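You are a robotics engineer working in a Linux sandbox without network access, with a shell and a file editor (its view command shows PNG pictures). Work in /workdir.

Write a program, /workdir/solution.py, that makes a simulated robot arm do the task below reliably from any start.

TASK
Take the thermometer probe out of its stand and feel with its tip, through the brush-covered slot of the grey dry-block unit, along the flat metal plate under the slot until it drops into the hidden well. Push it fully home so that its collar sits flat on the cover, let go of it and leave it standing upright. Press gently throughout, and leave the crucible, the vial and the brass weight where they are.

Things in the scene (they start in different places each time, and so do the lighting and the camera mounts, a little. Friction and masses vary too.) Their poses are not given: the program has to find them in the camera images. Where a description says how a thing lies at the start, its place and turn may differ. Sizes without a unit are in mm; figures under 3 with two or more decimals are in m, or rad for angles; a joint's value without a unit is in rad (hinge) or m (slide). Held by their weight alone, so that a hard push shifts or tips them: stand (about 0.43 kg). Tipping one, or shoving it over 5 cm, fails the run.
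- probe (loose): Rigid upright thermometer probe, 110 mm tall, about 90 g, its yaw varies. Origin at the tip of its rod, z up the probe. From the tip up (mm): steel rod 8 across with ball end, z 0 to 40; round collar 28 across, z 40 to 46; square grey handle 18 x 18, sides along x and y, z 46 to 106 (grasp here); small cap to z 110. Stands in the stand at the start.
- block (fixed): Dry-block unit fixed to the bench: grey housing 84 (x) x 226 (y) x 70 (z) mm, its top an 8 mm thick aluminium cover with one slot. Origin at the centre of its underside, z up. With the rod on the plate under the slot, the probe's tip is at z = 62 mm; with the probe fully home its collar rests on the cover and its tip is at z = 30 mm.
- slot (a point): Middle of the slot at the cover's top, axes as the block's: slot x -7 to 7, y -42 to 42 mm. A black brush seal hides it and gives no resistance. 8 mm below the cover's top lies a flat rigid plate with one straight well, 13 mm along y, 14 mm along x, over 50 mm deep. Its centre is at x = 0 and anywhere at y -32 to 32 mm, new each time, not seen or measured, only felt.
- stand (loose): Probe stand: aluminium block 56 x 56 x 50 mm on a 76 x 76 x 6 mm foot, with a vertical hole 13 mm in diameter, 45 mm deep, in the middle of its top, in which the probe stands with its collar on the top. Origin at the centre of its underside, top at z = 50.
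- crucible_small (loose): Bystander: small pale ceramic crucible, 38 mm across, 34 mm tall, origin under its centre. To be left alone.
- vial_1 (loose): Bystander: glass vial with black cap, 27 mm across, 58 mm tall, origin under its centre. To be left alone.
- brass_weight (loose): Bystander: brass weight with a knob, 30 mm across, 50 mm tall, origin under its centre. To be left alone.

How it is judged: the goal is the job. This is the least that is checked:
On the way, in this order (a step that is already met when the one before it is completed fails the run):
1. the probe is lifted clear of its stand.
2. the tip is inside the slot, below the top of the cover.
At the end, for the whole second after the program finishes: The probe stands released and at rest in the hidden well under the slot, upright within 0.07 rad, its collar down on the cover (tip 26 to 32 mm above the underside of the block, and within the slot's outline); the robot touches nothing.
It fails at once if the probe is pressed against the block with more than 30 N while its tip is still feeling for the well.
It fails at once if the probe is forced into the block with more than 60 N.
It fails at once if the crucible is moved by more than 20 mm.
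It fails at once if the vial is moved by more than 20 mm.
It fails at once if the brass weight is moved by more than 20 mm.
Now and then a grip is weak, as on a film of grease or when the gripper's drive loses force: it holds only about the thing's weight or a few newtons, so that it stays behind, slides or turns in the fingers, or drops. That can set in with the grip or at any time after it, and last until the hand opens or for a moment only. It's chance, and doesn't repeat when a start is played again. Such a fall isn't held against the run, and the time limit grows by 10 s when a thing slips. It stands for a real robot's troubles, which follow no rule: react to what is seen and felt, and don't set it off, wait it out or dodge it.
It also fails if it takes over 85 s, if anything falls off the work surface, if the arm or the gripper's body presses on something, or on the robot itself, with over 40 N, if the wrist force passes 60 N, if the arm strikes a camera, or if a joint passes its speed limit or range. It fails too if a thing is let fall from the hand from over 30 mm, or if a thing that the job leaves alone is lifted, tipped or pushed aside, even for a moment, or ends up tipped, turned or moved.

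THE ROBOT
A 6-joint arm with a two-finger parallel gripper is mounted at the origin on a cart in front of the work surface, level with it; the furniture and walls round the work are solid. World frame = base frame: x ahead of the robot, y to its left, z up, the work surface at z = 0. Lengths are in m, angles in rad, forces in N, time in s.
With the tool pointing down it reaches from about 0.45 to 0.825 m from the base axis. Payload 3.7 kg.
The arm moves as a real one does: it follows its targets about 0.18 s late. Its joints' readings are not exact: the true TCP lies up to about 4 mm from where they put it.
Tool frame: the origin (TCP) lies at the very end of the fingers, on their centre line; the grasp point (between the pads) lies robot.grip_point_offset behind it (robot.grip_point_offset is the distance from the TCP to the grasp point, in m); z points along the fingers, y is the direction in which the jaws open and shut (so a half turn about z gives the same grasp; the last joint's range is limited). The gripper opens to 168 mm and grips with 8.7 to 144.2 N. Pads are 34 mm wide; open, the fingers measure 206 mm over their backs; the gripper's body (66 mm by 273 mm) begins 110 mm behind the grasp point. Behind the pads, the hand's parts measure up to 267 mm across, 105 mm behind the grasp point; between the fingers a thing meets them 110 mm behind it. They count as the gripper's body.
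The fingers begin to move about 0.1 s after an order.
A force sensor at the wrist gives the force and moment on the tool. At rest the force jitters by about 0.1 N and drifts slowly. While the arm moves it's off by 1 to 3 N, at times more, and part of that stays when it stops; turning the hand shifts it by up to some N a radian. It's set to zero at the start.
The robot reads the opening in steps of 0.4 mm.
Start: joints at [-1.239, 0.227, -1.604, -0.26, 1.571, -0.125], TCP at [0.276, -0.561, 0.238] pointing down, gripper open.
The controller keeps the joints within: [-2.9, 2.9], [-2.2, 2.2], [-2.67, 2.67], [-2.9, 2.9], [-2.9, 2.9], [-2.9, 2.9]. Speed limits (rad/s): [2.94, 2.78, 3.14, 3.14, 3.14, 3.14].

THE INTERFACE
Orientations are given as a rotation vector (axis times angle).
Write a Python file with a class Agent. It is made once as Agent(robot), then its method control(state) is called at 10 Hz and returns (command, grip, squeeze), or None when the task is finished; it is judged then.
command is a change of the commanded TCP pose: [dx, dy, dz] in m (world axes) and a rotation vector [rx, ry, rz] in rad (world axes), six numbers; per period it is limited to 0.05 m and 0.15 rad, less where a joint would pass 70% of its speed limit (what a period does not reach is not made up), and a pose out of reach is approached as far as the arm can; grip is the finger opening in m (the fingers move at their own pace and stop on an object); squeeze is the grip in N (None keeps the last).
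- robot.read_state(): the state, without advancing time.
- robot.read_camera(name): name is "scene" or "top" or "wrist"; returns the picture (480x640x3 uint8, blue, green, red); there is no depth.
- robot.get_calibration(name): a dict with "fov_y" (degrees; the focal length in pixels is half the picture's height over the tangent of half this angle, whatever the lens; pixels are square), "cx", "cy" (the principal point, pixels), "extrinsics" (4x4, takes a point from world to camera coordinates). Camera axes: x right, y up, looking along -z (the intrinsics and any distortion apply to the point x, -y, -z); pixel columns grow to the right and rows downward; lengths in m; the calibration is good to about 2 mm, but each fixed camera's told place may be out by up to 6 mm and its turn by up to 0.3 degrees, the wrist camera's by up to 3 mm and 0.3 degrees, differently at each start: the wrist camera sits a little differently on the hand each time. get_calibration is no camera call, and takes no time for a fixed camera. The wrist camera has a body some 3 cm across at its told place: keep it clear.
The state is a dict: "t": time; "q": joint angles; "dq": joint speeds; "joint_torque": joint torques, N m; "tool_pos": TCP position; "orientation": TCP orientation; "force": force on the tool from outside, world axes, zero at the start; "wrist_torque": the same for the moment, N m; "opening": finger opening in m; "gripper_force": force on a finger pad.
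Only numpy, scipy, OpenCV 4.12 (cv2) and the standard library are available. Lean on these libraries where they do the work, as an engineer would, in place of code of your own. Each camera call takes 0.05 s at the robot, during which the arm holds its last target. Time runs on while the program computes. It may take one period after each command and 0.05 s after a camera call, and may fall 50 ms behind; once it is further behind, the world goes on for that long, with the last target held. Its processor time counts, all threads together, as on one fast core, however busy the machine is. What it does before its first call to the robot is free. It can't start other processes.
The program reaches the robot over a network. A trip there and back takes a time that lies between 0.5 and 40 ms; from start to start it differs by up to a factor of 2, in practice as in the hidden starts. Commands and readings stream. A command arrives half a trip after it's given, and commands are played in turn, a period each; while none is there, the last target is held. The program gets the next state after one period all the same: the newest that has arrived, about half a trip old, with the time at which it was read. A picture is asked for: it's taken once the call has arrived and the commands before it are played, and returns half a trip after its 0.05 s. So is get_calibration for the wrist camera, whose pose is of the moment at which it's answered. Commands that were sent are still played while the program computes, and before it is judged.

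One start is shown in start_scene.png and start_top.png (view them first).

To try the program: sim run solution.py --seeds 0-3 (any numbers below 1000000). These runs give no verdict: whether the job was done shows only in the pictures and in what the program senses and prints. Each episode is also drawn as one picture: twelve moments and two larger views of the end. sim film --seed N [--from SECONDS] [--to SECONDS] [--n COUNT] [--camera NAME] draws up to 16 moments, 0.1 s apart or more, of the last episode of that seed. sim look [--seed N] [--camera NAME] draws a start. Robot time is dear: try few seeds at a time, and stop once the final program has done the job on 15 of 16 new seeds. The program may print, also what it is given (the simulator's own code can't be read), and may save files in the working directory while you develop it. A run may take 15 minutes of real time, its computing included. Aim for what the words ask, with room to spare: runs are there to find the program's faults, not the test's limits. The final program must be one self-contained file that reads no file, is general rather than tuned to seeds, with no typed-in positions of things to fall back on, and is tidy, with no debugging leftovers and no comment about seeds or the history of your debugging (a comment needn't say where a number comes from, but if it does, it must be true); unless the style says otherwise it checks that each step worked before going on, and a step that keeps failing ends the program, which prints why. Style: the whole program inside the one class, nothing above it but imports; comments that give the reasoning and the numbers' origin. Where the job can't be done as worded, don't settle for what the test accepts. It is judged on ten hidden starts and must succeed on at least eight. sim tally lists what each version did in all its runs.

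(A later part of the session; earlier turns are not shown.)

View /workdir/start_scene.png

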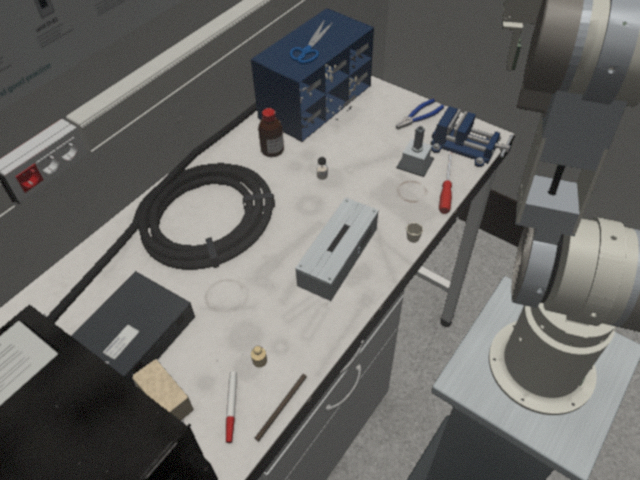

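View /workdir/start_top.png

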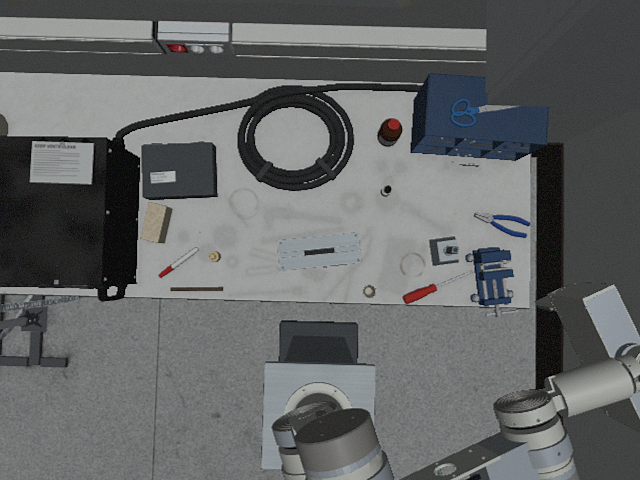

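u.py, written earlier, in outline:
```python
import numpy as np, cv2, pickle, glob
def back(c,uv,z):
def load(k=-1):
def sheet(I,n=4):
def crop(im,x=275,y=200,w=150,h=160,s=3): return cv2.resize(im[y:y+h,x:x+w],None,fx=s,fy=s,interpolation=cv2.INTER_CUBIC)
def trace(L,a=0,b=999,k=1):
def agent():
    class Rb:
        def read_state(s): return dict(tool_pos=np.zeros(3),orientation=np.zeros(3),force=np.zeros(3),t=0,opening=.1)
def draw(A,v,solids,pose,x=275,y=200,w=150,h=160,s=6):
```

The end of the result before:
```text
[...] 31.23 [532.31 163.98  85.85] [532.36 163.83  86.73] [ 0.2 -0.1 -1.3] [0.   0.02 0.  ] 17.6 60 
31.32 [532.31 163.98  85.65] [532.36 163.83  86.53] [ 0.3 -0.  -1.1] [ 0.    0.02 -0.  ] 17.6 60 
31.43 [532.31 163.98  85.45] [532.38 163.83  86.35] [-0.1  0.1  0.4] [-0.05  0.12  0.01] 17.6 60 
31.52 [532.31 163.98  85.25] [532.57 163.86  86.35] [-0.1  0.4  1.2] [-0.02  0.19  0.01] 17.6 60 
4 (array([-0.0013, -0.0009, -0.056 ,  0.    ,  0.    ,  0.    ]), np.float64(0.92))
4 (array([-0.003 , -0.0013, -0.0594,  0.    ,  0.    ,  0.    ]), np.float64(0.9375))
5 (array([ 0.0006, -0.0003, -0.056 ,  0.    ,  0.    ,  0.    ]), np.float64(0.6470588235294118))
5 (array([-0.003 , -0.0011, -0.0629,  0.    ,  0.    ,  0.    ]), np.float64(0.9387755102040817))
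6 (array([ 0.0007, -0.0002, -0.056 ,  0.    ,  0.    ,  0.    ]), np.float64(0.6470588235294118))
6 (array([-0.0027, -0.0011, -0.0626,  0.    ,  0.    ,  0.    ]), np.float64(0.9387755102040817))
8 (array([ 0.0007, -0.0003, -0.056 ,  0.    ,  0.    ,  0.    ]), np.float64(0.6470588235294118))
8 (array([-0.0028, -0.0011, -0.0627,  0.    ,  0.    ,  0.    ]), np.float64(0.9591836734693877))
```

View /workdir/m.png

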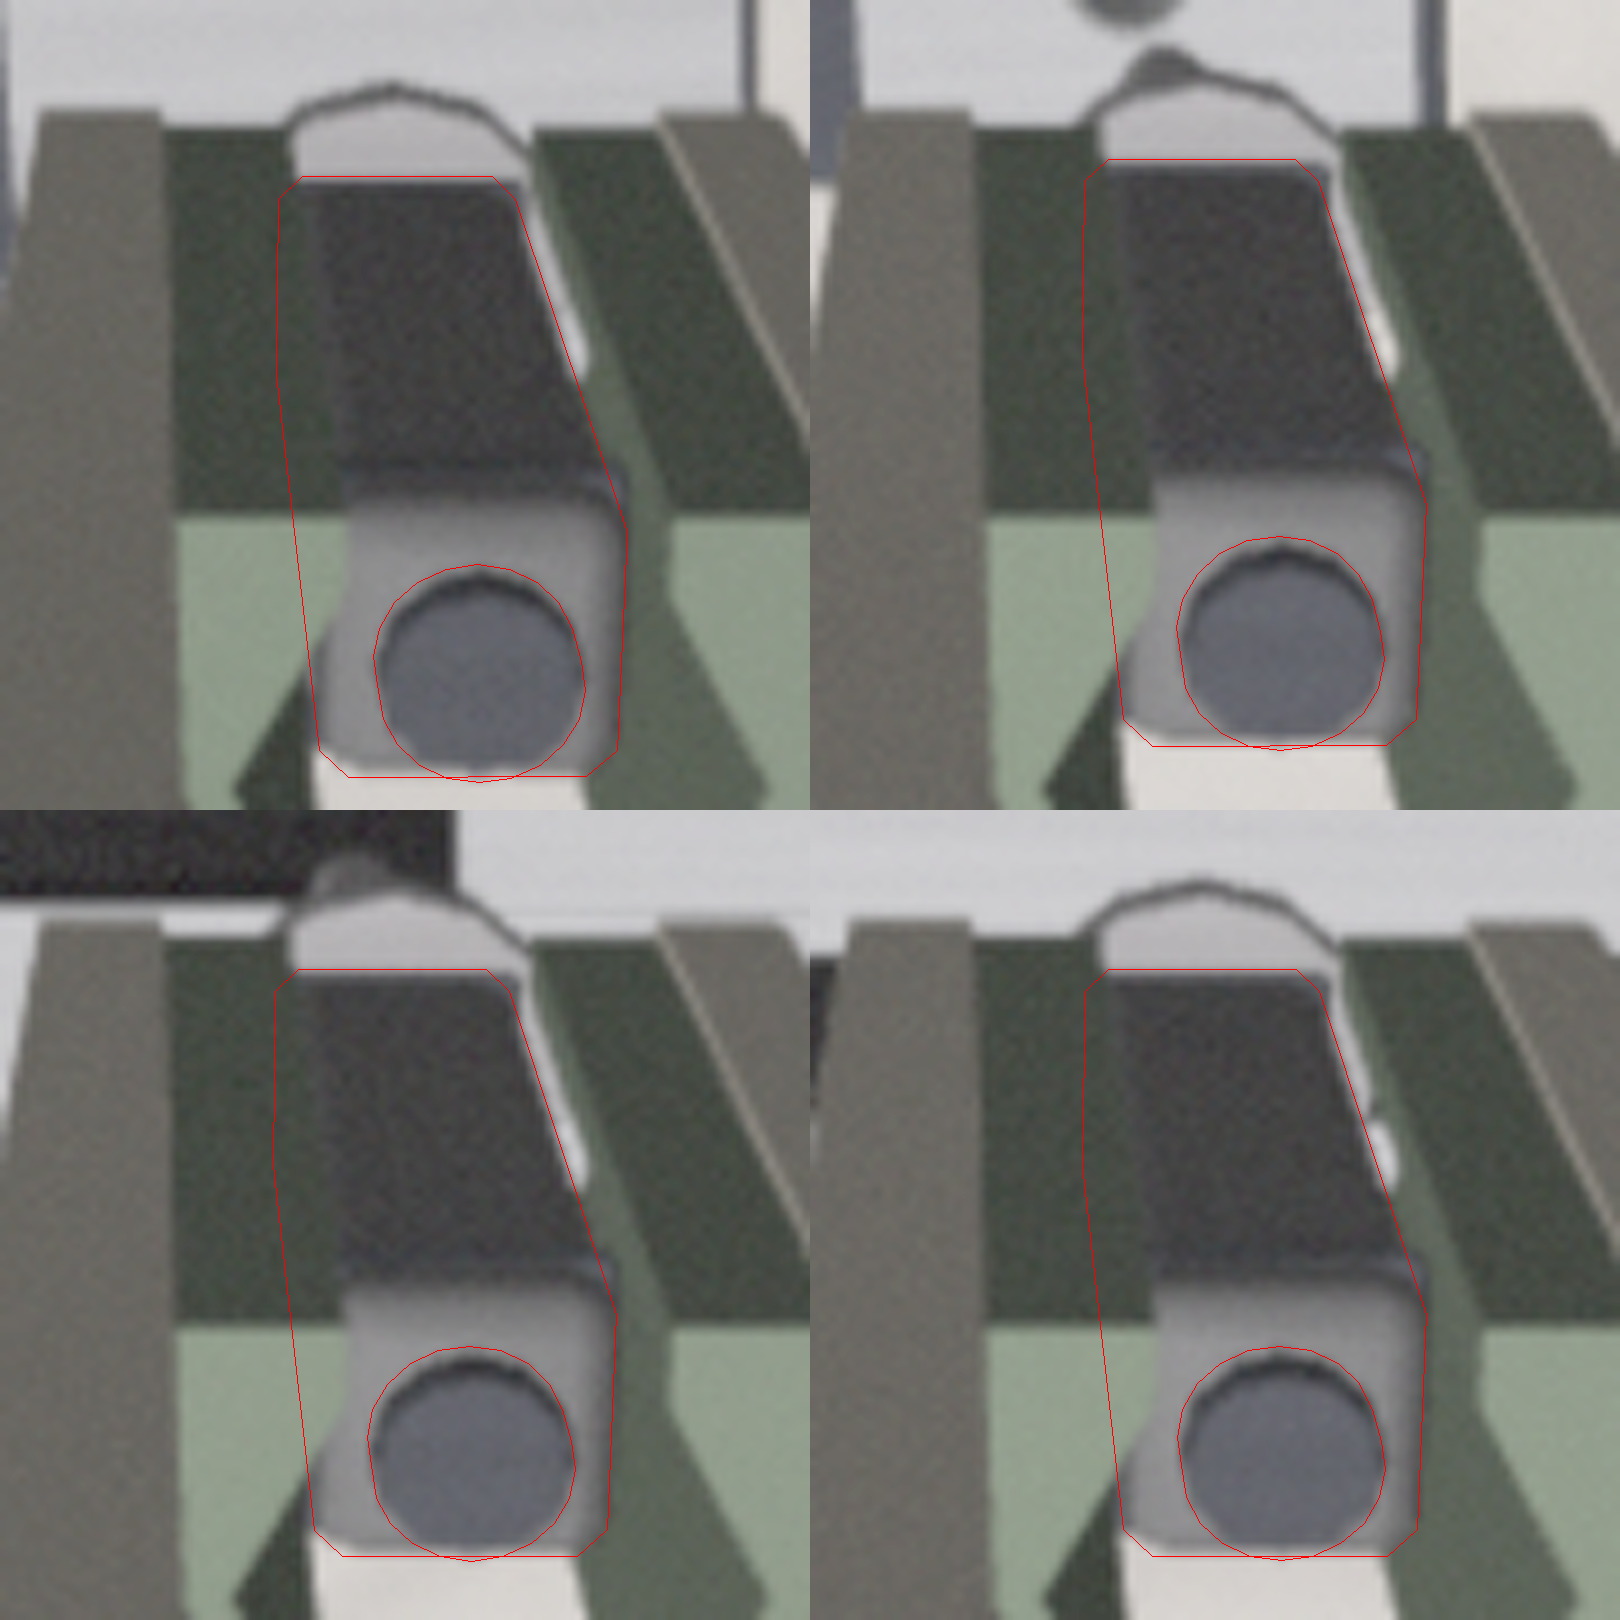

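```bash
cd /workdir; cat > solution.py <<'E'
import cv2
import numpy as np
from scipy.ndimage import map_coordinates
from scipy.optimize import least_squares
from scipy.spatial.transform import Rotation


class Agent:
    """Moves the thermometer probe from its stand into the hidden well of the dry block.

    The top camera finds things roughly, the wrist camera exactly, and the wrist force finds the well.
    The job is one generator that yields a command per control period.

    A pose is (x, y, z, yaw, pitch), in m and rad; nothing here needs roll. The hand's frame has its
    origin at the TCP, z from the fingertips to the wrist, x to the camera's side and y along the jaws'
    travel, so zero yaw and pitch is pointing down.
    """

    X, Y, Z, YAW, PITCH = range(5)
    PERIOD = 0.1
    BENCH = (0.35, -0.5, 0.85, 0.5)  # x, y, x, y of the area searched: the arm's reach plus a margin

    # From the task's drawings: heights of the cover and of the probe's tip, and places along the probe.
    COVER, ON_PLATE, HOME, IN_STAND, STAND_TOP = 0.070, 0.062, 0.030, 0.010, 0.050
    COLLAR_TOP, HANDLE_MIDDLE, HANDLE_TOP = 0.046, 0.076, 0.106
    # A lying probe rests on its collar (radius 14) and its handle's end (9), 60 mm apart.
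    LYING_PITCH = -np.pi / 2 - np.arctan(5 / 60)
    LYING_TIP = 0.014 + 0.043 * 5 / 60

    # Fingertips 6 mm above the collar: clear of it with 4 mm of arm error, and a short lever for the tip.
    GRASP = 0.052
    OPEN, SQUEEZE, HARD_SQUEEZE = 0.045, 70.0, 140.0
    LOOK_HEIGHT = 0.135  # fingertips 15 mm over the standing probe, the tallest thing near
    CARRY_HEIGHT = 0.105  # of the tip: it still clears the block after sliding 30 mm in the fingers

    # Measured: contacts are about 20 N/mm stiff and the arm stops about 0.2 s late, so a touch costs
    # some 4 N per mm/s. Even an unexpected one at STEADY stays under the 30 N limit.
    CREEP, STEADY = 0.002, 0.006
    TOUCH, PRESS, UNLOADED = 2.5, 5.0, 1.8  # N; the reading wanders by about 0.5 N in slow moves

    class Failure(Exception):
        """The job cannot go on."""

    class Released(Exception):
        """The probe is out of the hand but not home: it has to be found and picked up again."""

    def __init__(self, robot):
        self.robot = robot
        # The handle's edges are rounded; 1.8 mm bevels fit its outline in the pictures, as does a 12 mm cap.
        self.handle = np.vstack([self.box(0.018, 0.0144, 0.0478, 0.1042), self.box(0.0144, 0.018, 0.0478, 0.1042),
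                                 self.box(0.0144, 0.0144, 0.046, 0.106)])
        self.cap = self.cylinder(0.012, 0.106, 0.110)
        self.rod = self.cylinder(0.008, 0.002, 0.040)
        self.brush = self.box(0.014, 0.084, 0, 0)

        self.state = robot.read_state()
        self.target = self.measured_pose()
        self.start = self.target.copy()
        self.grip, self.squeeze = self.OPEN, self.SQUEEZE
        self.holding = False
        self.slot = self.stand = None  # poses of the slot's middle and of the probe in its stand
        self.hand_camera = None  # the wrist camera's projection of the hand's frame
        self.seen = self.seen_error = None  # the held probe as that camera sees it, and its error
        self.tare = np.zeros(3)
        self.script = self.job()

    def control(self, state):
        self.state = state
        try:
            if self.holding and state["opening"] < 0.010:  # narrower than handle and cap
                return self.script.throw(self.Released("it slipped out of the fingers"))
            if self.holding and self.grip_is_weak():
                self.squeeze = self.HARD_SQUEEZE
            return next(self.script)
        except self.Failure as why:
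            print(f"Stopped at {state['t']:.1f} s: {why}.")
        except StopIteration:
            print(f"Done at {state['t']:.1f} s: the probe stands in the well.")
        return None

    # ---------------------------------------------------------------- the job

    def job(self):
        self.hand_camera = self.look("wrist")["P"] @ self.matrix(self.target)
        bench = self.look("top")
        self.slot, self.stand = self.find_slot(bench), self.find_stand(bench)
        yield from self.sight_slot()
        probe = yield from self.sight_standing(self.stand)
        if probe is None:
            raise self.Failure("the probe is not to be seen in its stand")

        for _ in range(5):
            try:
                if probe[self.PITCH] == 0:
                    yield from self.take_from_stand(probe)
                else:
                    yield from self.take_from_lying(probe)
                yield from self.insert()
                yield from self.let_go()
                return
            except self.Released as why:
                print(f"At {self.state['t']:.1f} s the probe has to be picked up again: {why}.")
                self.holding = False
                probe = yield from self.find_again(bench)
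                if probe[self.PITCH] == 0 and probe[self.Z] == self.HOME:
                    return
        raise self.Failure("the probe was lost five times")

    def sight_slot(self):
        yield from self.move(self.viewpoint(self.slot, self.LOOK_HEIGHT + 0.025), speed=0.45, settle=0)
        for _ in range(3):
            yield from self.move(self.viewpoint(self.slot, self.LOOK_HEIGHT))
            view = self.look("wrist")
            guess = self.sweep(view, [self.brush], [self.slot], 18)
            slot, quality = self.fit(view, [self.brush], guess, [self.X, self.Y, self.YAW])
            if quality > 0.7:
                self.slot = slot
                return
        raise self.Failure("the wrist camera does not find the slot where the top camera saw it")

    def sight_standing(self, guess):
        """The pose of a probe that stands near the guess, or None."""
        probe = np.r_[guess[:3], 0, 0]
        # The first look gives the yaw; the second, with the hand at that yaw, the place to grasp.
        for turns, reach in ((np.arange(-0.78, 0.79, 0.13), 18), ([0], 6)):
            yield from self.move(self.viewpoint(probe, self.LOOK_HEIGHT))
            view = self.look("wrist")
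            probe = self.sweep(view, [self.handle, self.cap], [probe + [0, 0, 0, turn, 0] for turn in turns], reach)
            probe, quality = self.fit(view, [self.handle], probe, [self.X, self.Y, self.YAW])
            if quality < 0.6:
                return None
        return probe

    def viewpoint(self, thing, height):
        """Hand pose from which a thing is seen 40 mm ahead of the fingers.

        Probe and slot are both measured from there, so the camera's mounting error is the same in
        both measurements and cancels when the one is brought to the other.
        """
        return self.shifted(np.r_[thing[:2], height, thing[self.YAW], 0], [-0.04, 0, 0])

    def take_from_stand(self, probe):
        self.stand = probe
        grasp = self.shifted(probe, [0, 0, self.GRASP])
        yield from self.move(self.at_height(grasp, self.LOOK_HEIGHT), settle=0)
        yield from self.move(grasp, settle=6)
        yield from self.close_on(probe)
        # Check the hold with the rod still in the hole, and again once it is clear of the stand.
        for height in (self.STAND_TOP - 0.015, self.CARRY_HEIGHT):
            yield from self.move(self.at_height(self.target, height + self.GRASP), settle=2)
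            self.track()
            held = self.held()
            if self.grip_is_weak() or abs(held[self.Z] + self.GRASP) > 0.008 or abs(held[self.PITCH]) > 0.05:
                yield from self.put_back()
                raise self.Released("the grip was poor, so it went back into the stand")
        yield from self.carry(self.slot[self.YAW])

    def put_back(self):
        if self.tip()[self.Z] > self.STAND_TOP:
            yield from self.move(self.hand_for([*self.stand[:2], self.STAND_TOP + 0.004], self.target[self.YAW]))
            self.zero_force()
            if (yield from self.lower(0.012, self.STEADY, 5.0)):
                raise self.Failure("the probe does not go back into its stand")
        # Stop 4 mm short, the uncertainty of the tip's height; the hole guides it the rest of the way.
        yield from self.move(self.raised(min(0, self.IN_STAND + 0.004 - self.tip()[self.Z])), settle=2)
        yield from self.open_hand()

    def close_on(self, probe=None):
        """Grips the handle; given the probe's pose, also starts to follow it in the hand."""
        self.grip, self.squeeze = 0.0, self.SQUEEZE
        yield from self.hold(6)
        if not 0.015 < self.state["opening"] < 0.022:
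            yield from self.open_hand()
            raise self.Released("the fingers did not close on the handle's flats")
        self.holding = True
        if probe is None:
            return
        hand = self.measured_pose()
        held = np.r_[self.unplace(probe[:3], hand), 0, probe[self.PITCH] - self.target[self.PITCH]]
        view, solids = self.look_at_hand(), [self.handle, self.cap]
        guess = self.sweep(view, solids, [held], 12, gripped=True)
        self.seen, _ = self.fit(view, solids, guess, [self.X, self.Y, self.Z], gripped=True)
        # The jaws have centred the probe along y, so there the picture holds; in x and z it has not
        # moved, and what the picture adds is the error of seeing it at a slant.
        self.seen_error = (self.seen - held) * [1, 0, 1, 0, 0]

    def open_hand(self):
        self.holding, self.grip = False, self.OPEN
        yield from self.hold(5)
        if self.state["opening"] < 0.030:
            raise self.Failure("the fingers do not open")

    def grip_is_weak(self):
        return self.state["gripper_force"] < 0.6 * self.SQUEEZE

    def carry(self, yaw):
        """Brings the probe upright over the slot's end; stops for a look if the grip gives on the way."""
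        start = self.place([0, -0.030, self.CARRY_HEIGHT - self.COVER], self.slot)
        for _ in range(4):
            if self.tip()[self.Z] < self.CARRY_HEIGHT - 0.010:
                yield from self.move(self.raised(self.CARRY_HEIGHT - self.tip()[self.Z]), speed=0.1, settle=0)
            was_weak = self.grip_is_weak()
            arrived = yield from self.move(self.hand_for(start, yaw), settle=2,
                                           stop=lambda: self.grip_is_weak() and not was_weak)
            if not arrived:
                yield from self.hold(4)
            self.track()
            if arrived:
                return
        raise self.Failure("the grip keeps giving way")

    def insert(self):
        # The rod has 3 mm of play to either side in the slot, so tries 4 mm apart cannot all miss it.
        for across in (0, 0.004, -0.004, 0):
            # A well's middle is within 32 mm of the slot's, so none is missed from 30 mm.
            entry = self.place([across, -0.030, 0.005], self.slot)
            if abs(self.unplace(self.tip(), self.slot)[self.Y] + 0.030) > 0.005 or across:
                yield from self.move(self.raised(max(0, self.COVER + 0.008 - self.tip()[self.Z])), speed=0.03, settle=0)
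            yield from self.move(self.hand_for(entry, self.target[self.YAW]), speed=0.06, settle=5)
            self.track()
            self.zero_force()
            if (yield from self.feel_for_well()):
                return
        raise self.Failure("no well was felt along the slot")

    def feel_for_well(self):
        """Sinks until something bears the probe, slides on while it is the plate. True once home."""
        for _ in range(15):
            yield from self.sink()
            self.track()
            _, along, height = self.unplace(self.tip(), self.slot) + [0, 0, self.COVER]
            if height < self.HOME + 0.008:  # the next thing to rest on, the plate, is 32 mm higher
                yield from self.press_home()
                return True
            # Half way between plate and cover; with a slanted hand the height is too unsure to tell.
            on_cover = height > self.ON_PLATE + 0.005 and abs(self.target[self.PITCH]) < 0.3
            if on_cover or height < self.ON_PLATE - 0.012 or along > 0.034:
                return False
            yield from self.slide(0.035 - along)
        return False

    def sink(self):
        """Lowers the probe until it is borne, creeping at the heights where that is to be expected."""
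        # In a weak grip the probe rides up until the fingertips meet the collar, so the hand goes further.
        slack = max(0, -self.held()[self.Z] - self.COLLAR_TOP) if abs(self.target[self.PITCH]) < 0.3 else 0
        for floor, speed in ((self.ON_PLATE - 0.004, self.CREEP), (self.HOME + 0.004, self.STEADY),
                             (self.HOME - 0.008 - slack, self.CREEP)):
            if (yield from self.lower(self.tip()[self.Z] - floor, speed, self.TOUCH)):
                return
        raise self.Failure("nothing bears the probe where the block should be")

    def slide(self, distance):
        """Slides the tip along the slot under a light load until the load goes or the rod is stopped."""
        across, along, up = self.matrix(self.slot)[:3, :3].T
        for _ in range(int(distance / (self.STEADY * self.PERIOD)) + 1):
            force = self.force()
            if force @ along < -8:  # well above friction: the rod has dropped in by itself, or met the end
                yield from self.move(self.target - np.r_[0.003 * along, 0, 0], settle=2)
                return
            if force @ up < self.UNLOADED:
                # The well's middle is 6.5 mm past its rim; by now the target is about 3 mm past it.
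                yield from self.move(self.target + np.r_[0.0033 * along, 0, 0], settle=2)
                return
            # 0.012 mm per N removes about a quarter of the load's error per period: stable despite the lag.
            way = (self.STEADY * self.PERIOD * along + self.give(force @ across) * across
                   + 1.2e-5 * (force @ up - self.PRESS) * up)
            yield self.step(self.target + np.r_[way, 0, 0])

    def press_home(self):
        yield from self.lower(0.002, self.CREEP / 2, self.PRESS + 1)

    def let_go(self):
        home = np.r_[self.tip()[:2], self.HOME, self.target[self.YAW], 0]
        yield from self.open_hand()
        yield from self.move(self.at_height(self.target, self.HOME + 0.125))  # 15 mm over the cap
        view = self.look("wrist")
        guess = self.sweep(view, [self.handle, self.cap], [home], 9)
        _, quality = self.fit(view, [self.handle], guess, [self.X, self.Y, self.YAW])
        if quality < 0.5:
            raise self.Released("it was not seen standing in the well")

    # ---------------------------------------------------------------- after a slip

    def find_again(self, bench):
        """The pose of the loose probe: standing in the stand or the well, or lying."""
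        near_stand = np.linalg.norm(self.target[:2] - self.stand[:2]) < 0.03
        self.grip = self.OPEN
        yield from self.hold(3)
        yield from self.move(self.at_height(self.target, max(self.target[self.Z], self.LOOK_HEIGHT + 0.01)), settle=0)
        if near_stand and (probe := (yield from self.sight_standing(self.stand))) is not None:
            return probe

        # From its start the arm hides none of the bench, and the handle shows as a newly dark patch.
        yield from self.move(self.raised(0.05), settle=0)
        yield from self.move(self.start, speed=0.45, settle=2)
        view = self.look("top")
        pixel = self.find_new_patch(bench, view)
        if pixel is None:
            spot, support = self.stand[:3], None
        else:
            spot = self.unproject(view, pixel, self.COVER + 0.01)
            on_block = np.all(np.abs(self.unplace(spot, self.slot)[:2]) < [0.042, 0.113])
            support = self.COVER if on_block else 0.0
            spot = self.unproject(view, pixel, support + 0.01)
        yield from self.move(self.viewpoint(np.r_[spot, 0, 0], self.LOOK_HEIGHT + 0.025), speed=0.45)

        probe = None if support is None else self.see_lying(spot, support, np.arange(-np.pi, np.pi, 0.13))
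        if probe is None and support == self.COVER:
            probe = yield from self.sight_standing(np.r_[spot[:2], self.HOME])
        if probe is None:
            probe = yield from self.sight_standing(self.stand)
        if probe is None:
            raise self.Failure("the probe is neither standing in stand or well nor lying flat in view")
        return probe

    def see_lying(self, spot, support, yaws):
        """The pose of a probe that lies on the given level with its handle near the spot, or None."""
        view, guesses = self.look("wrist"), []
        for yaw in yaws:
            pose = np.r_[spot[:2], support + self.LYING_TIP, yaw, self.LYING_PITCH]
            pose[:2] += spot[:2] - self.place([0, 0, self.HANDLE_MIDDLE], pose)[:2]
            guesses.append(pose)
        guess = self.sweep(view, [self.handle, self.rod], guesses, 15)
        probe, quality = self.fit(view, [self.handle, self.rod], guess, [self.X, self.Y, self.YAW])
        print('lying', probe, quality)
        return probe if quality > 0.5 else None

    def take_from_lying(self, probe):
        """Stands a fallen probe up: gripped at 45 degrees, a quarter turn leaves the hand at 45 again.

        The slanted hand needs free room and a heading that the wrist can reach, so the probe is
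        first laid on the block's cover, above the other things and parallel to the slot.
        """
        probe = yield from self.lay_on_cover(probe)
        grasp = np.r_[self.place([0, 0, 0.070], probe)[:2], self.COVER + 0.015, probe[self.YAW], -np.pi / 4]
        yield from self.move(self.at_height(grasp, self.COVER + 0.05), settle=0)
        # At that slant the pads' corners (34 mm wide) reach 12 mm below the TCP: 3 mm over the cover.
        yield from self.reach_down(grasp, 0.006)
        yield from self.close_on(probe)
        yield from self.move(self.raised(0.02), settle=0)
        yield from self.move(self.hand_for(self.place([0, 0, self.CARRY_HEIGHT - self.COVER], self.slot), probe[self.YAW]))
        self.track()
        yield from self.carry(probe[self.YAW])
        # The arm's error differs at this slant, so the slot's sideways place is measured anew.
        view = self.look("wrist")
        guess = self.sweep(view, [self.brush], [self.slot], 9)
        slot, quality = self.fit(view, [self.brush], guess, [self.X, self.Y])
        print('reslot', self.unplace(slot[:3], self.slot), quality)
        if quality > 0.4:
            self.slot = self.shifted(self.slot, [self.unplace(slot[:3], self.slot)[self.X], 0, 0])

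    def lay_on_cover(self, probe):
        support = probe[self.Z] - self.LYING_TIP
        yaw = (probe[self.YAW] + np.pi / 2) % np.pi - np.pi / 2
        grasp = np.r_[self.place([0, 0, 0.070], probe)[:2], support + 0.005, yaw, 0]
        self.make_room(grasp)
        yield from self.move(self.at_height(grasp, self.LOOK_HEIGHT), settle=0)
        yield from self.reach_down(grasp, 0.015)
        yield from self.close_on()
        yield from self.move(self.at_height(self.target, self.COVER + 0.03), settle=0)

        # Half way between the slot and the cover's edge, by the shorter turn of the hand.
        side = self.slot[self.YAW] + np.copysign(np.pi / 2, yaw - self.slot[self.YAW])
        rest = np.r_[self.place([0.023, 0, 0.002], self.slot), side, 0]
        yield from self.move(self.at_height(rest, self.COVER + 0.03), settle=0)
        yield from self.reach_down(rest, 0.012)
        yield from self.open_hand()
        yield from self.move(self.raised(0.03), settle=0)
        yield from self.move(self.viewpoint(rest, self.LOOK_HEIGHT))
        yaws = [end + turn for end in (-np.pi / 2, np.pi / 2) for turn in (-0.2, -0.1, 0, 0.1, 0.2)]
        probe = self.see_lying(rest, self.COVER, self.slot[self.YAW] + np.array(yaws))
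        if probe is None:
            raise self.Released("it did not stay where it was laid")
        return probe

    def make_room(self, grasp):
        """Narrows the opening until the fingers (19 mm thick, 34 wide) pass the block and the stand."""
        for self.grip in (self.OPEN, 0.036, 0.028):
            fingers = self.place(np.mgrid[-1:1:5j, -1:1:9j, 0:1].reshape(3, -1).T
                                 * [0.019, self.grip / 2 + 0.021, 0], grasp)
            hits_block = np.all(np.abs(self.unplace(fingers, self.slot)[:, :2]) < [0.042, 0.113], axis=1)
            hits_stand = np.linalg.norm(fingers[:, :2] - self.stand[:2], axis=1) < 0.034
            if grasp[self.Z] > self.COVER or not np.any(hits_block | hits_stand):
                return
        raise self.Failure("the probe lies too close to the block or the stand for the fingers")

    def reach_down(self, pose, margin):
        """Goes down to a pose, the last part by feel, stopping early at a touch."""
        yield from self.move(self.at_height(pose, pose[self.Z] + margin))
        self.zero_force()
        if (yield from self.lower(margin, self.STEADY * 0.7, self.TOUCH)):
            yield from self.move(self.raised(0.0015), settle=0)

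    # ---------------------------------------------------------------- the probe in the hand

    def track(self):
        """Updates the probe's pose in the hand from a wrist picture."""
        view, solids = self.look_at_hand(), [self.handle, self.cap]
        seen, quality = self.fit(view, solids, self.seen, [self.X, self.Y, self.Z], gripped=True)
        if quality < 0.75 or abs(seen[self.X] - self.seen[self.X]) > 0.001:
            # More than a small slide: try all slides, and turns about the middle of the handle.
            guesses = []
            for turn in np.arange(-0.3, 0.31, 0.06):
                for slide in np.arange(-0.048, 0.049, 0.003):
                    pose = self.shifted(self.seen, [0, 0, slide + self.HANDLE_MIDDLE])
                    pose = self.shifted(pose + [0, 0, 0, 0, turn], [0, 0, -self.HANDLE_MIDDLE])
                    if 0.040 < np.linalg.norm(pose[:3] - self.seen_error[:3]) < 0.112:
                        guesses.append(pose)
            guess = self.sweep(view, solids, guesses, 1.5, gripped=True)
            seen, quality = self.fit(view, solids, guess, [self.X, self.Y, self.Z, self.PITCH], gripped=True)
        print('track', round(self.state['t'], 1), seen - self.seen_error, quality, self.state['gripper_force'])
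        if quality > 0.6:
            self.seen = seen

    def held(self):
        return self.seen - self.seen_error

    def tip(self):
        return self.place(self.held()[:3], self.target)

    def hand_for(self, tip, yaw):
        """The hand's pose that holds the probe upright with its tip at the given point."""
        held = self.held()
        return self.shifted(np.r_[tip, yaw, -held[self.PITCH]], -held[:3])

    # ---------------------------------------------------------------- motion

    def step(self, pose):
        turn = self.rotation(pose) * self.rotation(self.target).inv()
        command = np.r_[pose[:3] - self.target[:3], turn.as_rotvec()]
        self.target = np.array(pose)
        return command, self.grip, self.squeeze

    def hold(self, periods):
        for _ in range(periods):
            yield self.step(self.target)

    def move(self, goal, speed=0.3, settle=4, stop=lambda: False):
        """Moves in a straight line with a cosine ramp. False if stopped early."""
        for _ in range(3):
            start, way = self.target, goal - self.target
            length, turn = np.linalg.norm(way[:3]), np.linalg.norm(way[3:])
            # The ramp peaks at pi/2 times its mean speed; at most 1 rad/s and 0.7 m/s^2 are asked for.
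            seconds = max(np.pi / 2 * length / speed, np.pi / 2 * turn, np.pi * np.sqrt(length / 1.4), 0.3)
            count = int(np.ceil(seconds / self.PERIOD))
            for share in (1 - np.cos(np.pi * np.arange(1, count + 1) / count)) / 2:
                if stop():
                    return False
                yield self.step(start + share * way)
            yield from self.hold(settle)
            if settle < 4 or self.arrived():  # the arm needs four periods to catch up
                return True
            yield from self.hold(3)
            if self.arrived():
                return True
            # The controller does not make up what it cut off a command: go on from where the arm is.
            self.target = self.measured_pose()
        raise self.Failure("the arm does not reach its target")

    def arrived(self):
        error = self.measured_pose() - self.target
        return np.linalg.norm(error[:3]) < 0.003 and np.linalg.norm(error[3:]) < 0.015

    def lower(self, distance, speed, limit):
        """Goes straight down, giving way to sideways forces. True if stopped by an upward force."""
        floor = self.target[self.Z] - distance
        while self.target[self.Z] > floor:
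            force = self.force()
            if force[self.Z] > limit:
                yield from self.hold(2)
                if self.force()[self.Z] > 0.8 * limit:
                    return True
            yield self.step(self.target + np.r_[self.give(force[:2]), -speed * self.PERIOD, 0, 0])
        return False

    @staticmethod
    def give(force):
        """The step that gives way to a force: 0.04 mm per N beyond the 1.5 N that may be sensor error."""
        return np.clip(4e-5 * (force - np.clip(force, -1.5, 1.5)), -3e-4, 3e-4)

    def zero_force(self):
        self.tare = np.array(self.state["force"])

    def force(self):
        return self.state["force"] - self.tare

    def measured_pose(self):
        hand = (Rotation.from_rotvec(self.state["orientation"]) * Rotation.from_euler("x", np.pi)).as_euler("ZYX")
        return np.r_[self.state["tool_pos"], hand[:2]]

    def raised(self, by):
        return self.target + [0, 0, by, 0, 0]

    # ---------------------------------------------------------------- geometry

    @staticmethod
    def at_height(pose, z):
        return np.r_[pose[:2], z, pose[3:]]

    @staticmethod
    def rotation(pose):
        return Rotation.from_euler("ZY", pose[3:])

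    def matrix(self, pose):
        return np.vstack([np.c_[self.rotation(pose).as_matrix(), pose[:3]], [0, 0, 0, 1]])

    def place(self, points, pose):
        return self.rotation(pose).apply(points) + pose[:3]

    def unplace(self, points, pose):
        return self.rotation(pose).apply(points - pose[:3], inverse=True)

    def shifted(self, pose, offset):
        return np.r_[self.place(offset, pose), pose[3:]]

    @staticmethod
    def box(width, length, bottom, top):
        return np.array([[x * width / 2, y * length / 2, z] for z in (bottom, top) for x in (-1, 1) for y in (-1, 1)])

    @staticmethod
    def cylinder(diameter, bottom, top):
        angles = np.linspace(0, 2 * np.pi, 20, endpoint=False)
        return np.array([[diameter / 2 * np.cos(a), diameter / 2 * np.sin(a), z] for z in (bottom, top) for a in angles])

    # ---------------------------------------------------------------- vision

    def picture(self, name):
        return cv2.cvtColor(self.robot.read_camera(name), cv2.COLOR_BGR2GRAY).astype(np.float32)

    def look(self, name):
        """A view: the grey picture and the matrix that projects world points into it."""
        grey, calibration = self.picture(name), self.robot.get_calibration(name)
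        focal = grey.shape[0] / 2 / np.tan(np.radians(calibration["fov_y"]) / 2)
        intrinsics = np.array([[focal, 0, calibration["cx"]], [0, focal, calibration["cy"]], [0, 0, 1]])
        return {"grey": grey, "P": intrinsics @ np.diag([1, -1, -1]) @ np.asarray(calibration["extrinsics"])[:3]}

    def look_at_hand(self):
        return {"grey": self.picture("wrist"), "P": self.hand_camera}

    @staticmethod
    def project(view, points):
        pixels = points @ view["P"][:, :3].T + view["P"][:, 3]
        return pixels[..., :2] / pixels[..., 2:]

    @staticmethod
    def unproject(view, pixel, z):
        x, y, w = np.linalg.solve(view["P"] @ [[1, 0, 0], [0, 1, 0], [0, 0, z], [0, 0, 1]], [*pixel, 1])
        return np.array([x / w, y / w, z])

    @staticmethod
    def brightness(view, pixels):
        return map_coordinates(view["grey"], [pixels[..., 1], pixels[..., 0]], order=1, mode="nearest")

    def contrast(self, view, pixels, normals):
        """How much darker it is just inside an outline than just outside, whatever the lighting."""
        outside, inside = (self.brightness(view, pixels + side * normals) for side in (1.5, -1.5))
        return (outside - inside) / (outside + inside + 10)

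    def outline(self, view, solids, pose, gripped):
        """Points 2 pixels apart on the silhouettes of convex solids, with their outward normals in the picture."""
        points, normals = [], []
        for solid in solids:
            corners = self.project(view, self.place(solid, pose))
            ring = cv2.convexHull(np.float32(corners), returnPoints=False).ravel()
            ring = np.r_[ring, ring[0]]
            sides = np.diff(corners[ring], axis=0)
            run = np.r_[0, np.cumsum(np.linalg.norm(sides, axis=1))]
            at = np.arange(1, run[-1], 2)
            side = np.searchsorted(run, at) - 1
            points.append(np.column_stack([np.interp(at, run, column) for column in solid[ring].T]))
            normals.append(sides[side, ::-1] * [1, -1] / np.diff(run)[side, None])
        points, normals = np.vstack(points), np.vstack(normals)
        if gripped:  # the fingers hide the handle's sides, and leave its two ends and the cap
            ends = (np.abs(normals[:, 1]) > 0.9) & (np.abs(points[:, self.Y]) < 0.006)
            kept = ends | (points[:, self.Z] > self.HANDLE_TOP + 1e-4)
            points, normals = points[kept], normals[kept]
        return points, normals

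    def sweep(self, view, solids, poses, reach, gripped=False):
        """Of the given poses, each shifted by up to reach pixels, the one whose outline has most contrast."""
        shifts = np.mgrid[-reach:reach + 1:1.5, -reach:reach + 1:1.5].reshape(2, -1).T
        found = []
        for pose in poses:
            points, normals = self.outline(view, solids, pose, gripped)
            placed = self.place(points, pose)
            contrast = self.contrast(view, self.project(view, placed) + shifts[:, None], normals)
            score = np.clip(contrast, -0.3, 0.3).mean(axis=1)  # clipped: a few strong edges must not decide
            found.append((score.max(), pose, placed.mean(axis=0), shifts[score.argmax()]))
        _, pose, middle, shift = max(found, key=lambda entry: entry[0])
        return pose + np.r_[self.unproject(view, self.project(view, middle) + shift, middle[2]) - middle, 0, 0]

    def fit(self, view, solids, pose, free, gripped=False):
        """Fits the free parts of a dark thing's pose to the edges near its outline.

        Returns the pose and its quality: the share of the outline that lies on a clear edge.
        """
        pose = np.array(pose, float)
        for reach in (2.5, 1.5, 1.5):
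            points, normals = self.outline(view, solids, pose, gripped)
            pixels = self.project(view, self.place(points, pose))
            offsets = np.arange(-reach, reach + 0.01, 0.125)
            line, step = pixels[:, None] + offsets[:, None] * normals[:, None], 0.75 * normals[:, None]
            # Edges are sought in linear light (gamma 2.2); in grey levels dark things look thinner.
            rise = self.brightness(view, line + step) ** 2.2 - self.brightness(view, line - step) ** 2.2
            edges = pixels + offsets[rise.argmax(axis=1), None] * normals
            weight = np.clip(self.contrast(view, edges, normals) / 0.2, 0, 1)

            def gaps(values):
                pose[free] = values
                return np.sum((self.project(view, self.place(points, pose)) - edges) * normals, axis=1)

            best = least_squares(lambda values: weight * gaps(values), pose[free], loss="soft_l1", f_scale=0.4,
                                 x_scale="jac", max_nfev=8).x
            quality = np.mean((np.abs(gaps(best)) < 1) & (weight > 0.4))
        return pose, quality

    def find_slot(self, view):
        """The slot: a dark 14 x 84 mm bar with even metal all round, in a 1 mm map of the cover's level."""
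        x0, y0, x1, y1 = self.BENCH
        level = view["P"] @ [[1e-3, 0, x0], [0, 1e-3, y0], [0, 0, self.COVER], [0, 0, 1]]
        size = round((x1 - x0) * 1e3), round((y1 - y0) * 1e3)
        flat = cv2.warpPerspective(view["grey"], level, size, flags=cv2.INTER_LINEAR | cv2.WARP_INVERSE_MAP)
        flat = cv2.GaussianBlur(flat, (0, 0), 1.5)
        dark = flat < 0.65 * cv2.morphologyEx(flat, cv2.MORPH_CLOSE, np.ones((31, 31)))
        cover = np.array([[x, y, 0] for x in (-0.032, -0.018, 0.018, 0.032) for y in np.linspace(-0.095, 0.095, 12)])
        found = []
        for contour in cv2.findContours(np.uint8(dark), cv2.RETR_LIST, cv2.CHAIN_APPROX_NONE)[0]:
            (x, y), (width, length), angle = cv2.minAreaRect(contour)
            if width > length:
                width, length, angle = length, width, angle + 90
            if 9 < width < 21 and 74 < length < 94:
                pose = np.array([x0 + x / 1e3, y0 + y / 1e3, self.COVER, np.radians((angle + 90) % 180 - 90), 0])
                greys = self.brightness(view, self.project(view, self.place(cover, pose)))
                found.append((np.std(greys) / (np.mean(greys) + 1), pose))
        unevenness, pose = min(found, key=lambda entry: entry[0], default=(1, None))
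        if unevenness > 0.2:  # the cover measures about 0.02, the clutter 0.4 and more
            raise self.Failure("the top camera does not find the slot")
        return pose

    def find_stand(self, view):
        """The probe in its stand, by matching drawings: dark foot and sides, light top, dark handle."""
        parts = [(self.box(0.076, 0.076, 0, 0.006), 70), (self.box(0.056, 0.056, 0.006, 0.05), 70),
                 (self.box(0.056, 0.056, 0.05, 0.05), 160), (self.handle + [0, 0, self.IN_STAND], 60)]
        x0, y0, x1, y1 = self.BENCH
        cell, found = 0.125, []  # the perspective changes over the bench, so each cell has its own drawings
        for x, y in np.mgrid[x0 + cell / 2:x1:cell, y0 + cell / 2:y1:cell].reshape(2, -1).T:
            area = self.project(view, self.box(cell, cell, self.STAND_TOP, self.STAND_TOP) + [x, y, 0])
            middle = self.project(view, np.array([x, y, self.STAND_TOP]))
            half = int(np.ptp(area[:, 0]) * 0.048 / cell)  # the foot and 10 mm of bench round it
            low, high = np.maximum(np.int32(area.min(axis=0)) - half, 0), np.int32(area.max(axis=0)) + half + 2
            patch = view["grey"][low[1]:high[1], low[0]:high[0]]
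            if min(patch.shape) <= 2 * half:
                continue
            for yaw in np.arange(0, np.pi / 2, 0.13):
                drawing = np.full((2 * half + 1,) * 2, 160, np.uint8)
                for solid, grey in parts:
                    corners = self.project(view, self.place(solid, np.array([x, y, 0, yaw, 0]))) - middle + half
                    cv2.fillConvexPoly(drawing, cv2.convexHull(np.int32(corners * 16)), grey, cv2.LINE_AA, 4)
                _, score, _, spot = cv2.minMaxLoc(cv2.matchTemplate(patch, np.float32(drawing), cv2.TM_CCOEFF_NORMED))
                found.append((score, low + spot + half))
        score, pixel = max(found, key=lambda entry: entry[0])
        print('stand', score)
        if score < 0.5:  # the stand scores about 0.8, the clutter under 0.5
            raise self.Failure("the top camera does not find the stand")
        return np.r_[self.unproject(view, pixel, self.STAND_TOP)[:2], self.IN_STAND, 0, 0]

    def find_new_patch(self, before, after):
        """The pixel in the middle of the largest patch of bench that has turned dark, or None."""
        x0, y0, x1, y1 = self.BENCH
        area = self.project(after, self.box(x1 - x0, y1 - y0, 0, 0) + [(x0 + x1) / 2, (y0 + y1) / 2, 0])
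        bench = cv2.fillConvexPoly(np.zeros(after["grey"].shape, np.uint8), cv2.convexHull(np.int32(area)), 1)
        ratio = cv2.blur(after["grey"] + 20, (2, 2)) / cv2.blur(before["grey"] + 20, (2, 2))
        darker = np.uint8(ratio < 0.75 * np.median(ratio[bench > 0])) & bench
        darker = cv2.morphologyEx(darker, cv2.MORPH_OPEN, np.ones((3, 3)))
        count, _, stats, middles = cv2.connectedComponentsWithStats(darker)
        return middles[1 + stats[1:, cv2.CC_STAT_AREA].argmax()] if count > 1 else None
E
cat > mk.sh <<'E'
#!/bin/bash
# builds dev.py = solution.py + logging wrapper (+ optional extra)
( cat solution.py; cat <<'P'

import pickle, time
np.set_printoptions(precision=4, suppress=True, linewidth=160)
Base = Agent
class Agent(Base):
    def __init__(s, r):
        s.V=[]; s.L=[]; s.wk=False; super().__init__(r)
    def picture(s,n):
        s.im=s.robot.read_camera(n); return cv2.cvtColor(s.im, cv2.COLOR_BGR2GRAY).astype(np.float32)
    def rec(s,v,n):
        s.V.append(dict(P=v['P'],image=s.im,name=n,state=s.state,target=s.target,slot=s.slot,seen=s.seen,err=s.seen_error)); return v
    def look(s, n): return s.rec(super().look(n),n)
    def look_at_hand(s): return s.rec(super().look_at_hand(),'hand')
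    def dump(s):
        s.look('scene')
        n=f'/workdir/d/r_{time.time()*10:.0f}.pk'; pickle.dump((s.V,s.L),open(n,'wb')); print(n)
    def hook(s,st,where): pass
    def control(s, st):
        g=s.script; names=[]
        while g is not None and hasattr(g,'gi_code'): names.append(g.gi_code.co_name); g=g.gi_yieldfrom
        s.L.append(dict(st,cmd=s.target[:3].copy(),where='/'.join(names[1:]),rel=st['force']-s.tare))
        wk=bool(s.holding and st['gripper_force']<42)
        if wk!=s.wk: print('  WEAK' if wk else '  firm/open',round(st['t'],1),round(st['gripper_force']),s.L[-1]['where']); s.wk=wk
        try: out=super().control(st)
        except Exception:
            s.dump(); raise
        if out is None: s.dump()
        else: out=s.hook(st,s.L[-1]['where'],out) or out if type(s).hook is not HOOK else out
        return out
HOOK=Agent.hook
P
[ -n "$1" ] && cat $1 ) > dev.py; true
E
./mk.sh; sim run dev.py --seeds 3-6
```

```text
seed 3: ran (32.4 s, 0.14 s of it while the program computed)
  peaks (forces smoothed over 0.04 s; joint_speed as a share of its limit): {'wrist_N': 6.76, 'joint_speed': 0.3}
  printed:
    stand 0.8596920967102051
    track 9.7 [-0.0002 -0.0007 -0.0526  0.      0.    ] 0.8979591836734694 69.98515605926514
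    track 10.7 [-0.0003 -0.0008 -0.0528  0.      0.    ] 0.9387755102040817 69.9845552444458
    track 12.4 [-0.0001 -0.0007 -0.0524  0.      0.    ] 0.9387755102040817 69.9834930896759
    track 13.8 [-0.0002 -0.0008 -0.0526  0.      0.    ] 0.9591836734693877 69.9848198890686
    track 29.0 [-0.0003 -0.0008 -0.0528  0.      0.    ] 0.9387755102040817 69.98583197593689
    Done at 31.0 s: the probe stands in the well.
    /workdir/d/r_17992229499.pk
seed 4: ran (38.88 s, 0.14 s of it while the program computed)
  peaks (forces smoothed over 0.04 s; joint_speed as a share of its limit): {'wrist_N': 10.79, 'joint_speed': 0.36}
  printed:
    stand 0.7888132929801941
    track 10.0 [-0.0002 -0.0008 -0.0526  0.      0.    ] 0.92 69.97980952262878
    track 11.0 [-0.0002 -0.0008 -0.0528  0.      0.    ] 0.94 69.98033881187439
    track 12.7 [-0.0001 -0.0007 -0.0525  0.      0.    ] 0.96 69.98081088066101
    track 14.1 [-0.0001 -0.0008 -0.0525  0.      0.    ] 0.94 69.98071789741516
    track 21.5 [-0.0004 -0.0008 -0.053   0.      0.    ] 0.94 69.97982740402222
    track 35.5 [-0.0004 -0.0008 -0.0531  0.      0.    ] 0.9591836734693877 69.98026371002197
    Done at 37.4 s: the probe stands in the well.
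    /workdir/d/r_17992229537.pk
seed 5: ran (41.16 s, 0.13 s of it while the program computed)
  peaks (forces smoothed over 0.04 s; joint_speed as a share of its limit): {'wrist_N': 10.96, 'joint_speed': 0.34}
  printed:
    stand 0.7891336679458618
    track 10.4 [-0.0002 -0.0015 -0.0525  0.      0.    ] 1.0 69.99524116516113
    track 11.5 [-0.0001 -0.0015 -0.0524  0.      0.    ] 1.0 69.99358534812927
    track 13.5 [-0.     -0.0015 -0.0522  0.      0.    ] 0.9583333333333334 69.99425411224365
    track 14.8 [-0.0001 -0.0015 -0.0523  0.      0.    ] 0.9791666666666666 69.9940288066864
    track 22.2 [-0.0003 -0.0016 -0.0527  0.      0.    ] 0.9574468085106383 69.99336004257202
    track 37.8 [-0.0005 -0.0016 -0.0532  0.      0.    ] 0.9787234042553191 69.99346733093262
    Done at 39.7 s: the probe stands in the well.
    /workdir/d/r_17992229558.pk
seed 6: ran (42.98 s, 0.06 s of it while the program computed)
  peaks (forces smoothed over 0.04 s; joint_speed as a share of its limit): {'wrist_N': 9.21, 'joint_speed': 0.33}
  printed:
    stand 0.7974255084991455
    track 10.0 [-0.0002 -0.0017 -0.0523  0.      0.    ] 0.9166666666666666 69.9917721748352
    track 11.0 [-0.0002 -0.0017 -0.0524  0.      0.    ] 0.9583333333333334 69.99095678329468
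    track 12.6 [-0.0002 -0.0017 -0.0525  0.      0.    ] 0.9583333333333334 69.99076724052429
    track 14.0 [-0.0003 -0.0017 -0.0525  0.      0.    ] 0.9375 69.99156832695007
    track 21.4 [-0.0002 -0.0017 -0.0524  0.      0.    ] 0.9583333333333334 69.99112486839294
    track 39.6 [-0.0003 -0.0017 -0.0526  0.      0.    ] 0.9375 69.99104976654053
    Done at 41.5 s: the probe stands in the well.
    /workdir/d/r_17992229554.pk
seed 3 drawn, picture: /workdir/pics/film_8_3.png
seed 4 drawn, picture: /workdir/pics/film_8_4.png
seed 5 drawn, picture: /workdir/pics/film_8_5.png
seed 6 drawn, picture: /workdir/pics/film_8_6.png
4 run
```

View /workdir/pics/film_8_4.png

```bash
cd /workdir; cat > summ.py <<'E'
from u import *
import sys
A=agent(); I=[]
for k in range(-int(sys.argv[1]),0):
    V,L=load(k); s=V[-1]['slot']; print('---',k,s)
    last=None;mx=np.zeros(3)
    for l in L:
        w=l['where'].replace('/hold','').replace('/move','')
        if w!=last:
            if last and 'insert' in last or last and len(sys.argv)>2: print(f"{l['t']:.1f}",last,(A.unplace(l['tool_pos'],s)*1e3).round(1),'maxF',mx.round(1))
            last=w;mx=np.zeros(3)
        mx=np.maximum(mx,abs(A.rotation(s).inv().apply(l['rel'])))
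    I.append(crop(V[-2]['image'],255,170,180,150,2))
sheet(I)
E
python3 summ.py 4
```

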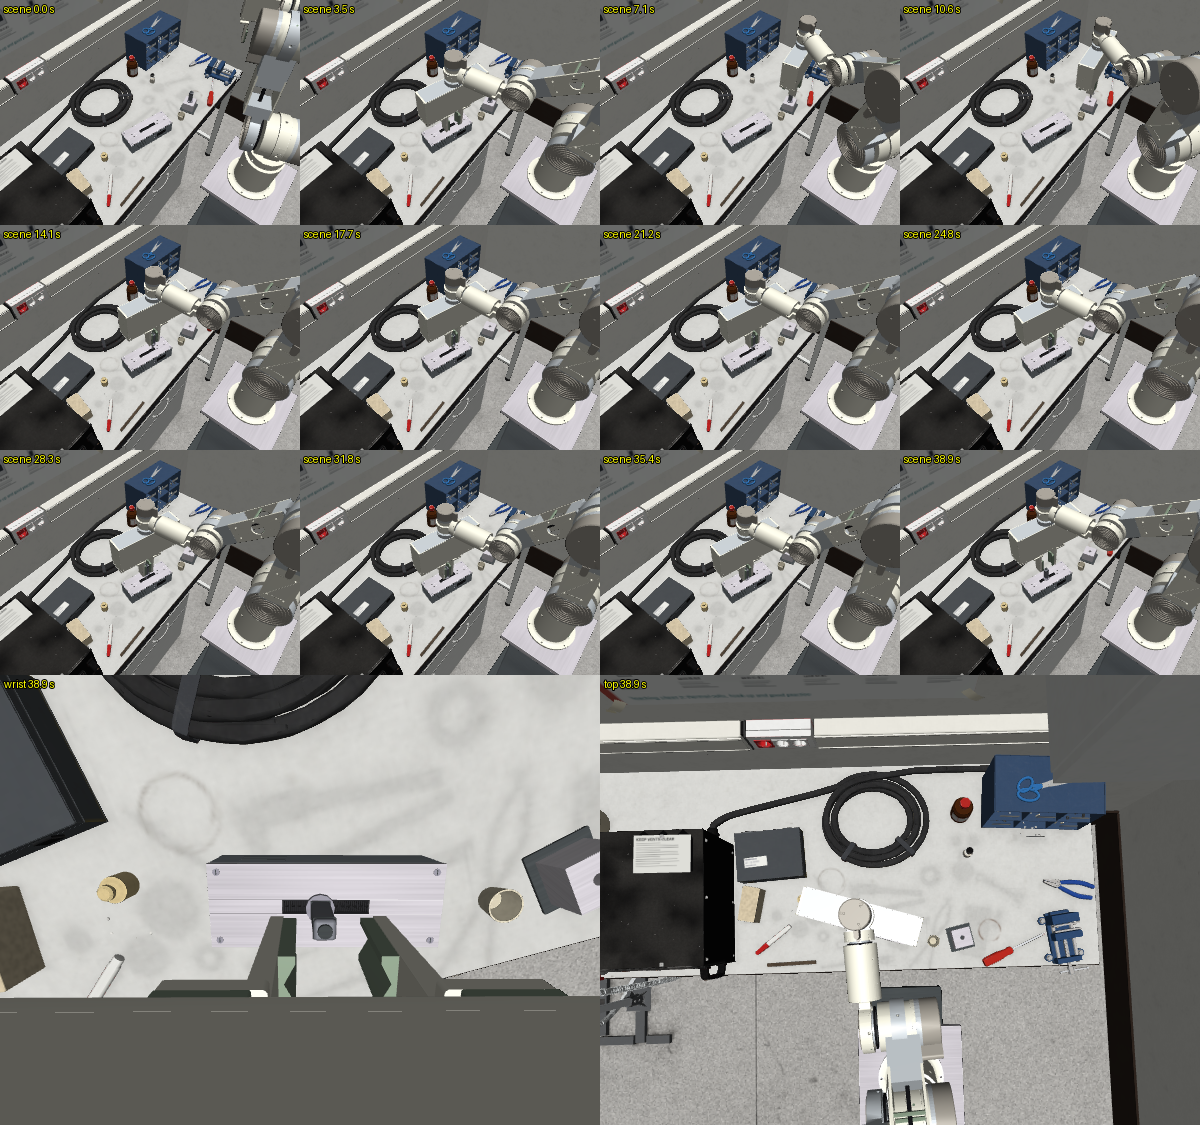

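```text
--- -4 [0.5248 0.0382 0.07   0.0647 0.    ]
13.9 insert [  0.2 -29.5  58.1] maxF [1.1 0.6 2.1]
29.2 insert/feel_for_well/sink/lower [  0.7 -29.   12.5] maxF [1.1 3.  7.1]
29.4 insert/feel_for_well/press_home/lower [  0.8 -29.   12.5] maxF [1.3 0.6 7.3]
--- -3 [ 0.4786  0.1057  0.07   -0.2857  0.    ]
14.2 insert [  0.3 -29.4  58.1] maxF [1.5 0.5 1.4]
21.7 insert/feel_for_well/sink/lower [  0.6 -29.3  44. ] maxF [1.9 0.8 6.9]
27.4 insert/feel_for_well/slide [ 0.   5.1 43.9] maxF [ 1.9  2.6 11.7]
35.6 insert/feel_for_well/sink/lower [ 0.7  5.2 12.6] maxF [1.5 1.  7. ]
35.8 insert/feel_for_well/press_home/lower [ 0.7  5.2 12.6] maxF [1.7 0.9 7. ]
--- -2 [ 0.4965  0.1006  0.07   -0.0807  0.    ]
14.1 insert [  0.4 -28.5  58.1] maxF [2.5 1.1 1.6]
21.6 insert/feel_for_well/sink/lower [  0.7 -28.5  44. ] maxF [0.8 0.9 6.5]
31.4 insert/feel_for_well/slide [ 0.2 30.6 44. ] maxF [ 1.   1.5 10. ]
39.7 insert/feel_for_well/sink/lower [ 1.  30.7 12.5] maxF [1.8 1.  7.8]
39.9 insert/feel_for_well/press_home/lower [ 1.  30.7 12.5] maxF [2.  0.  8.1]
--- -1 [ 0.5156  0.1452  0.07   -0.1823  0.    ]
15.0 insert [  0.2 -28.7  57.8] maxF [1.3 1.6 1.6]
22.4 insert/feel_for_well/sink/lower [  0.6 -28.6  44. ] maxF [0.9 0.5 6.9]
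29.6 insert/feel_for_well/slide [-0.  14.8 43.9] maxF [ 1.1  2.7 11.3]
37.9 insert/feel_for_well/sink/lower [ 0.7 14.9 12.5] maxF [1.5 0.7 7.8]
38.1 insert/feel_for_well/press_home/lower [ 0.7 14.9 12.5] maxF [1.4 0.9 8. ]
```

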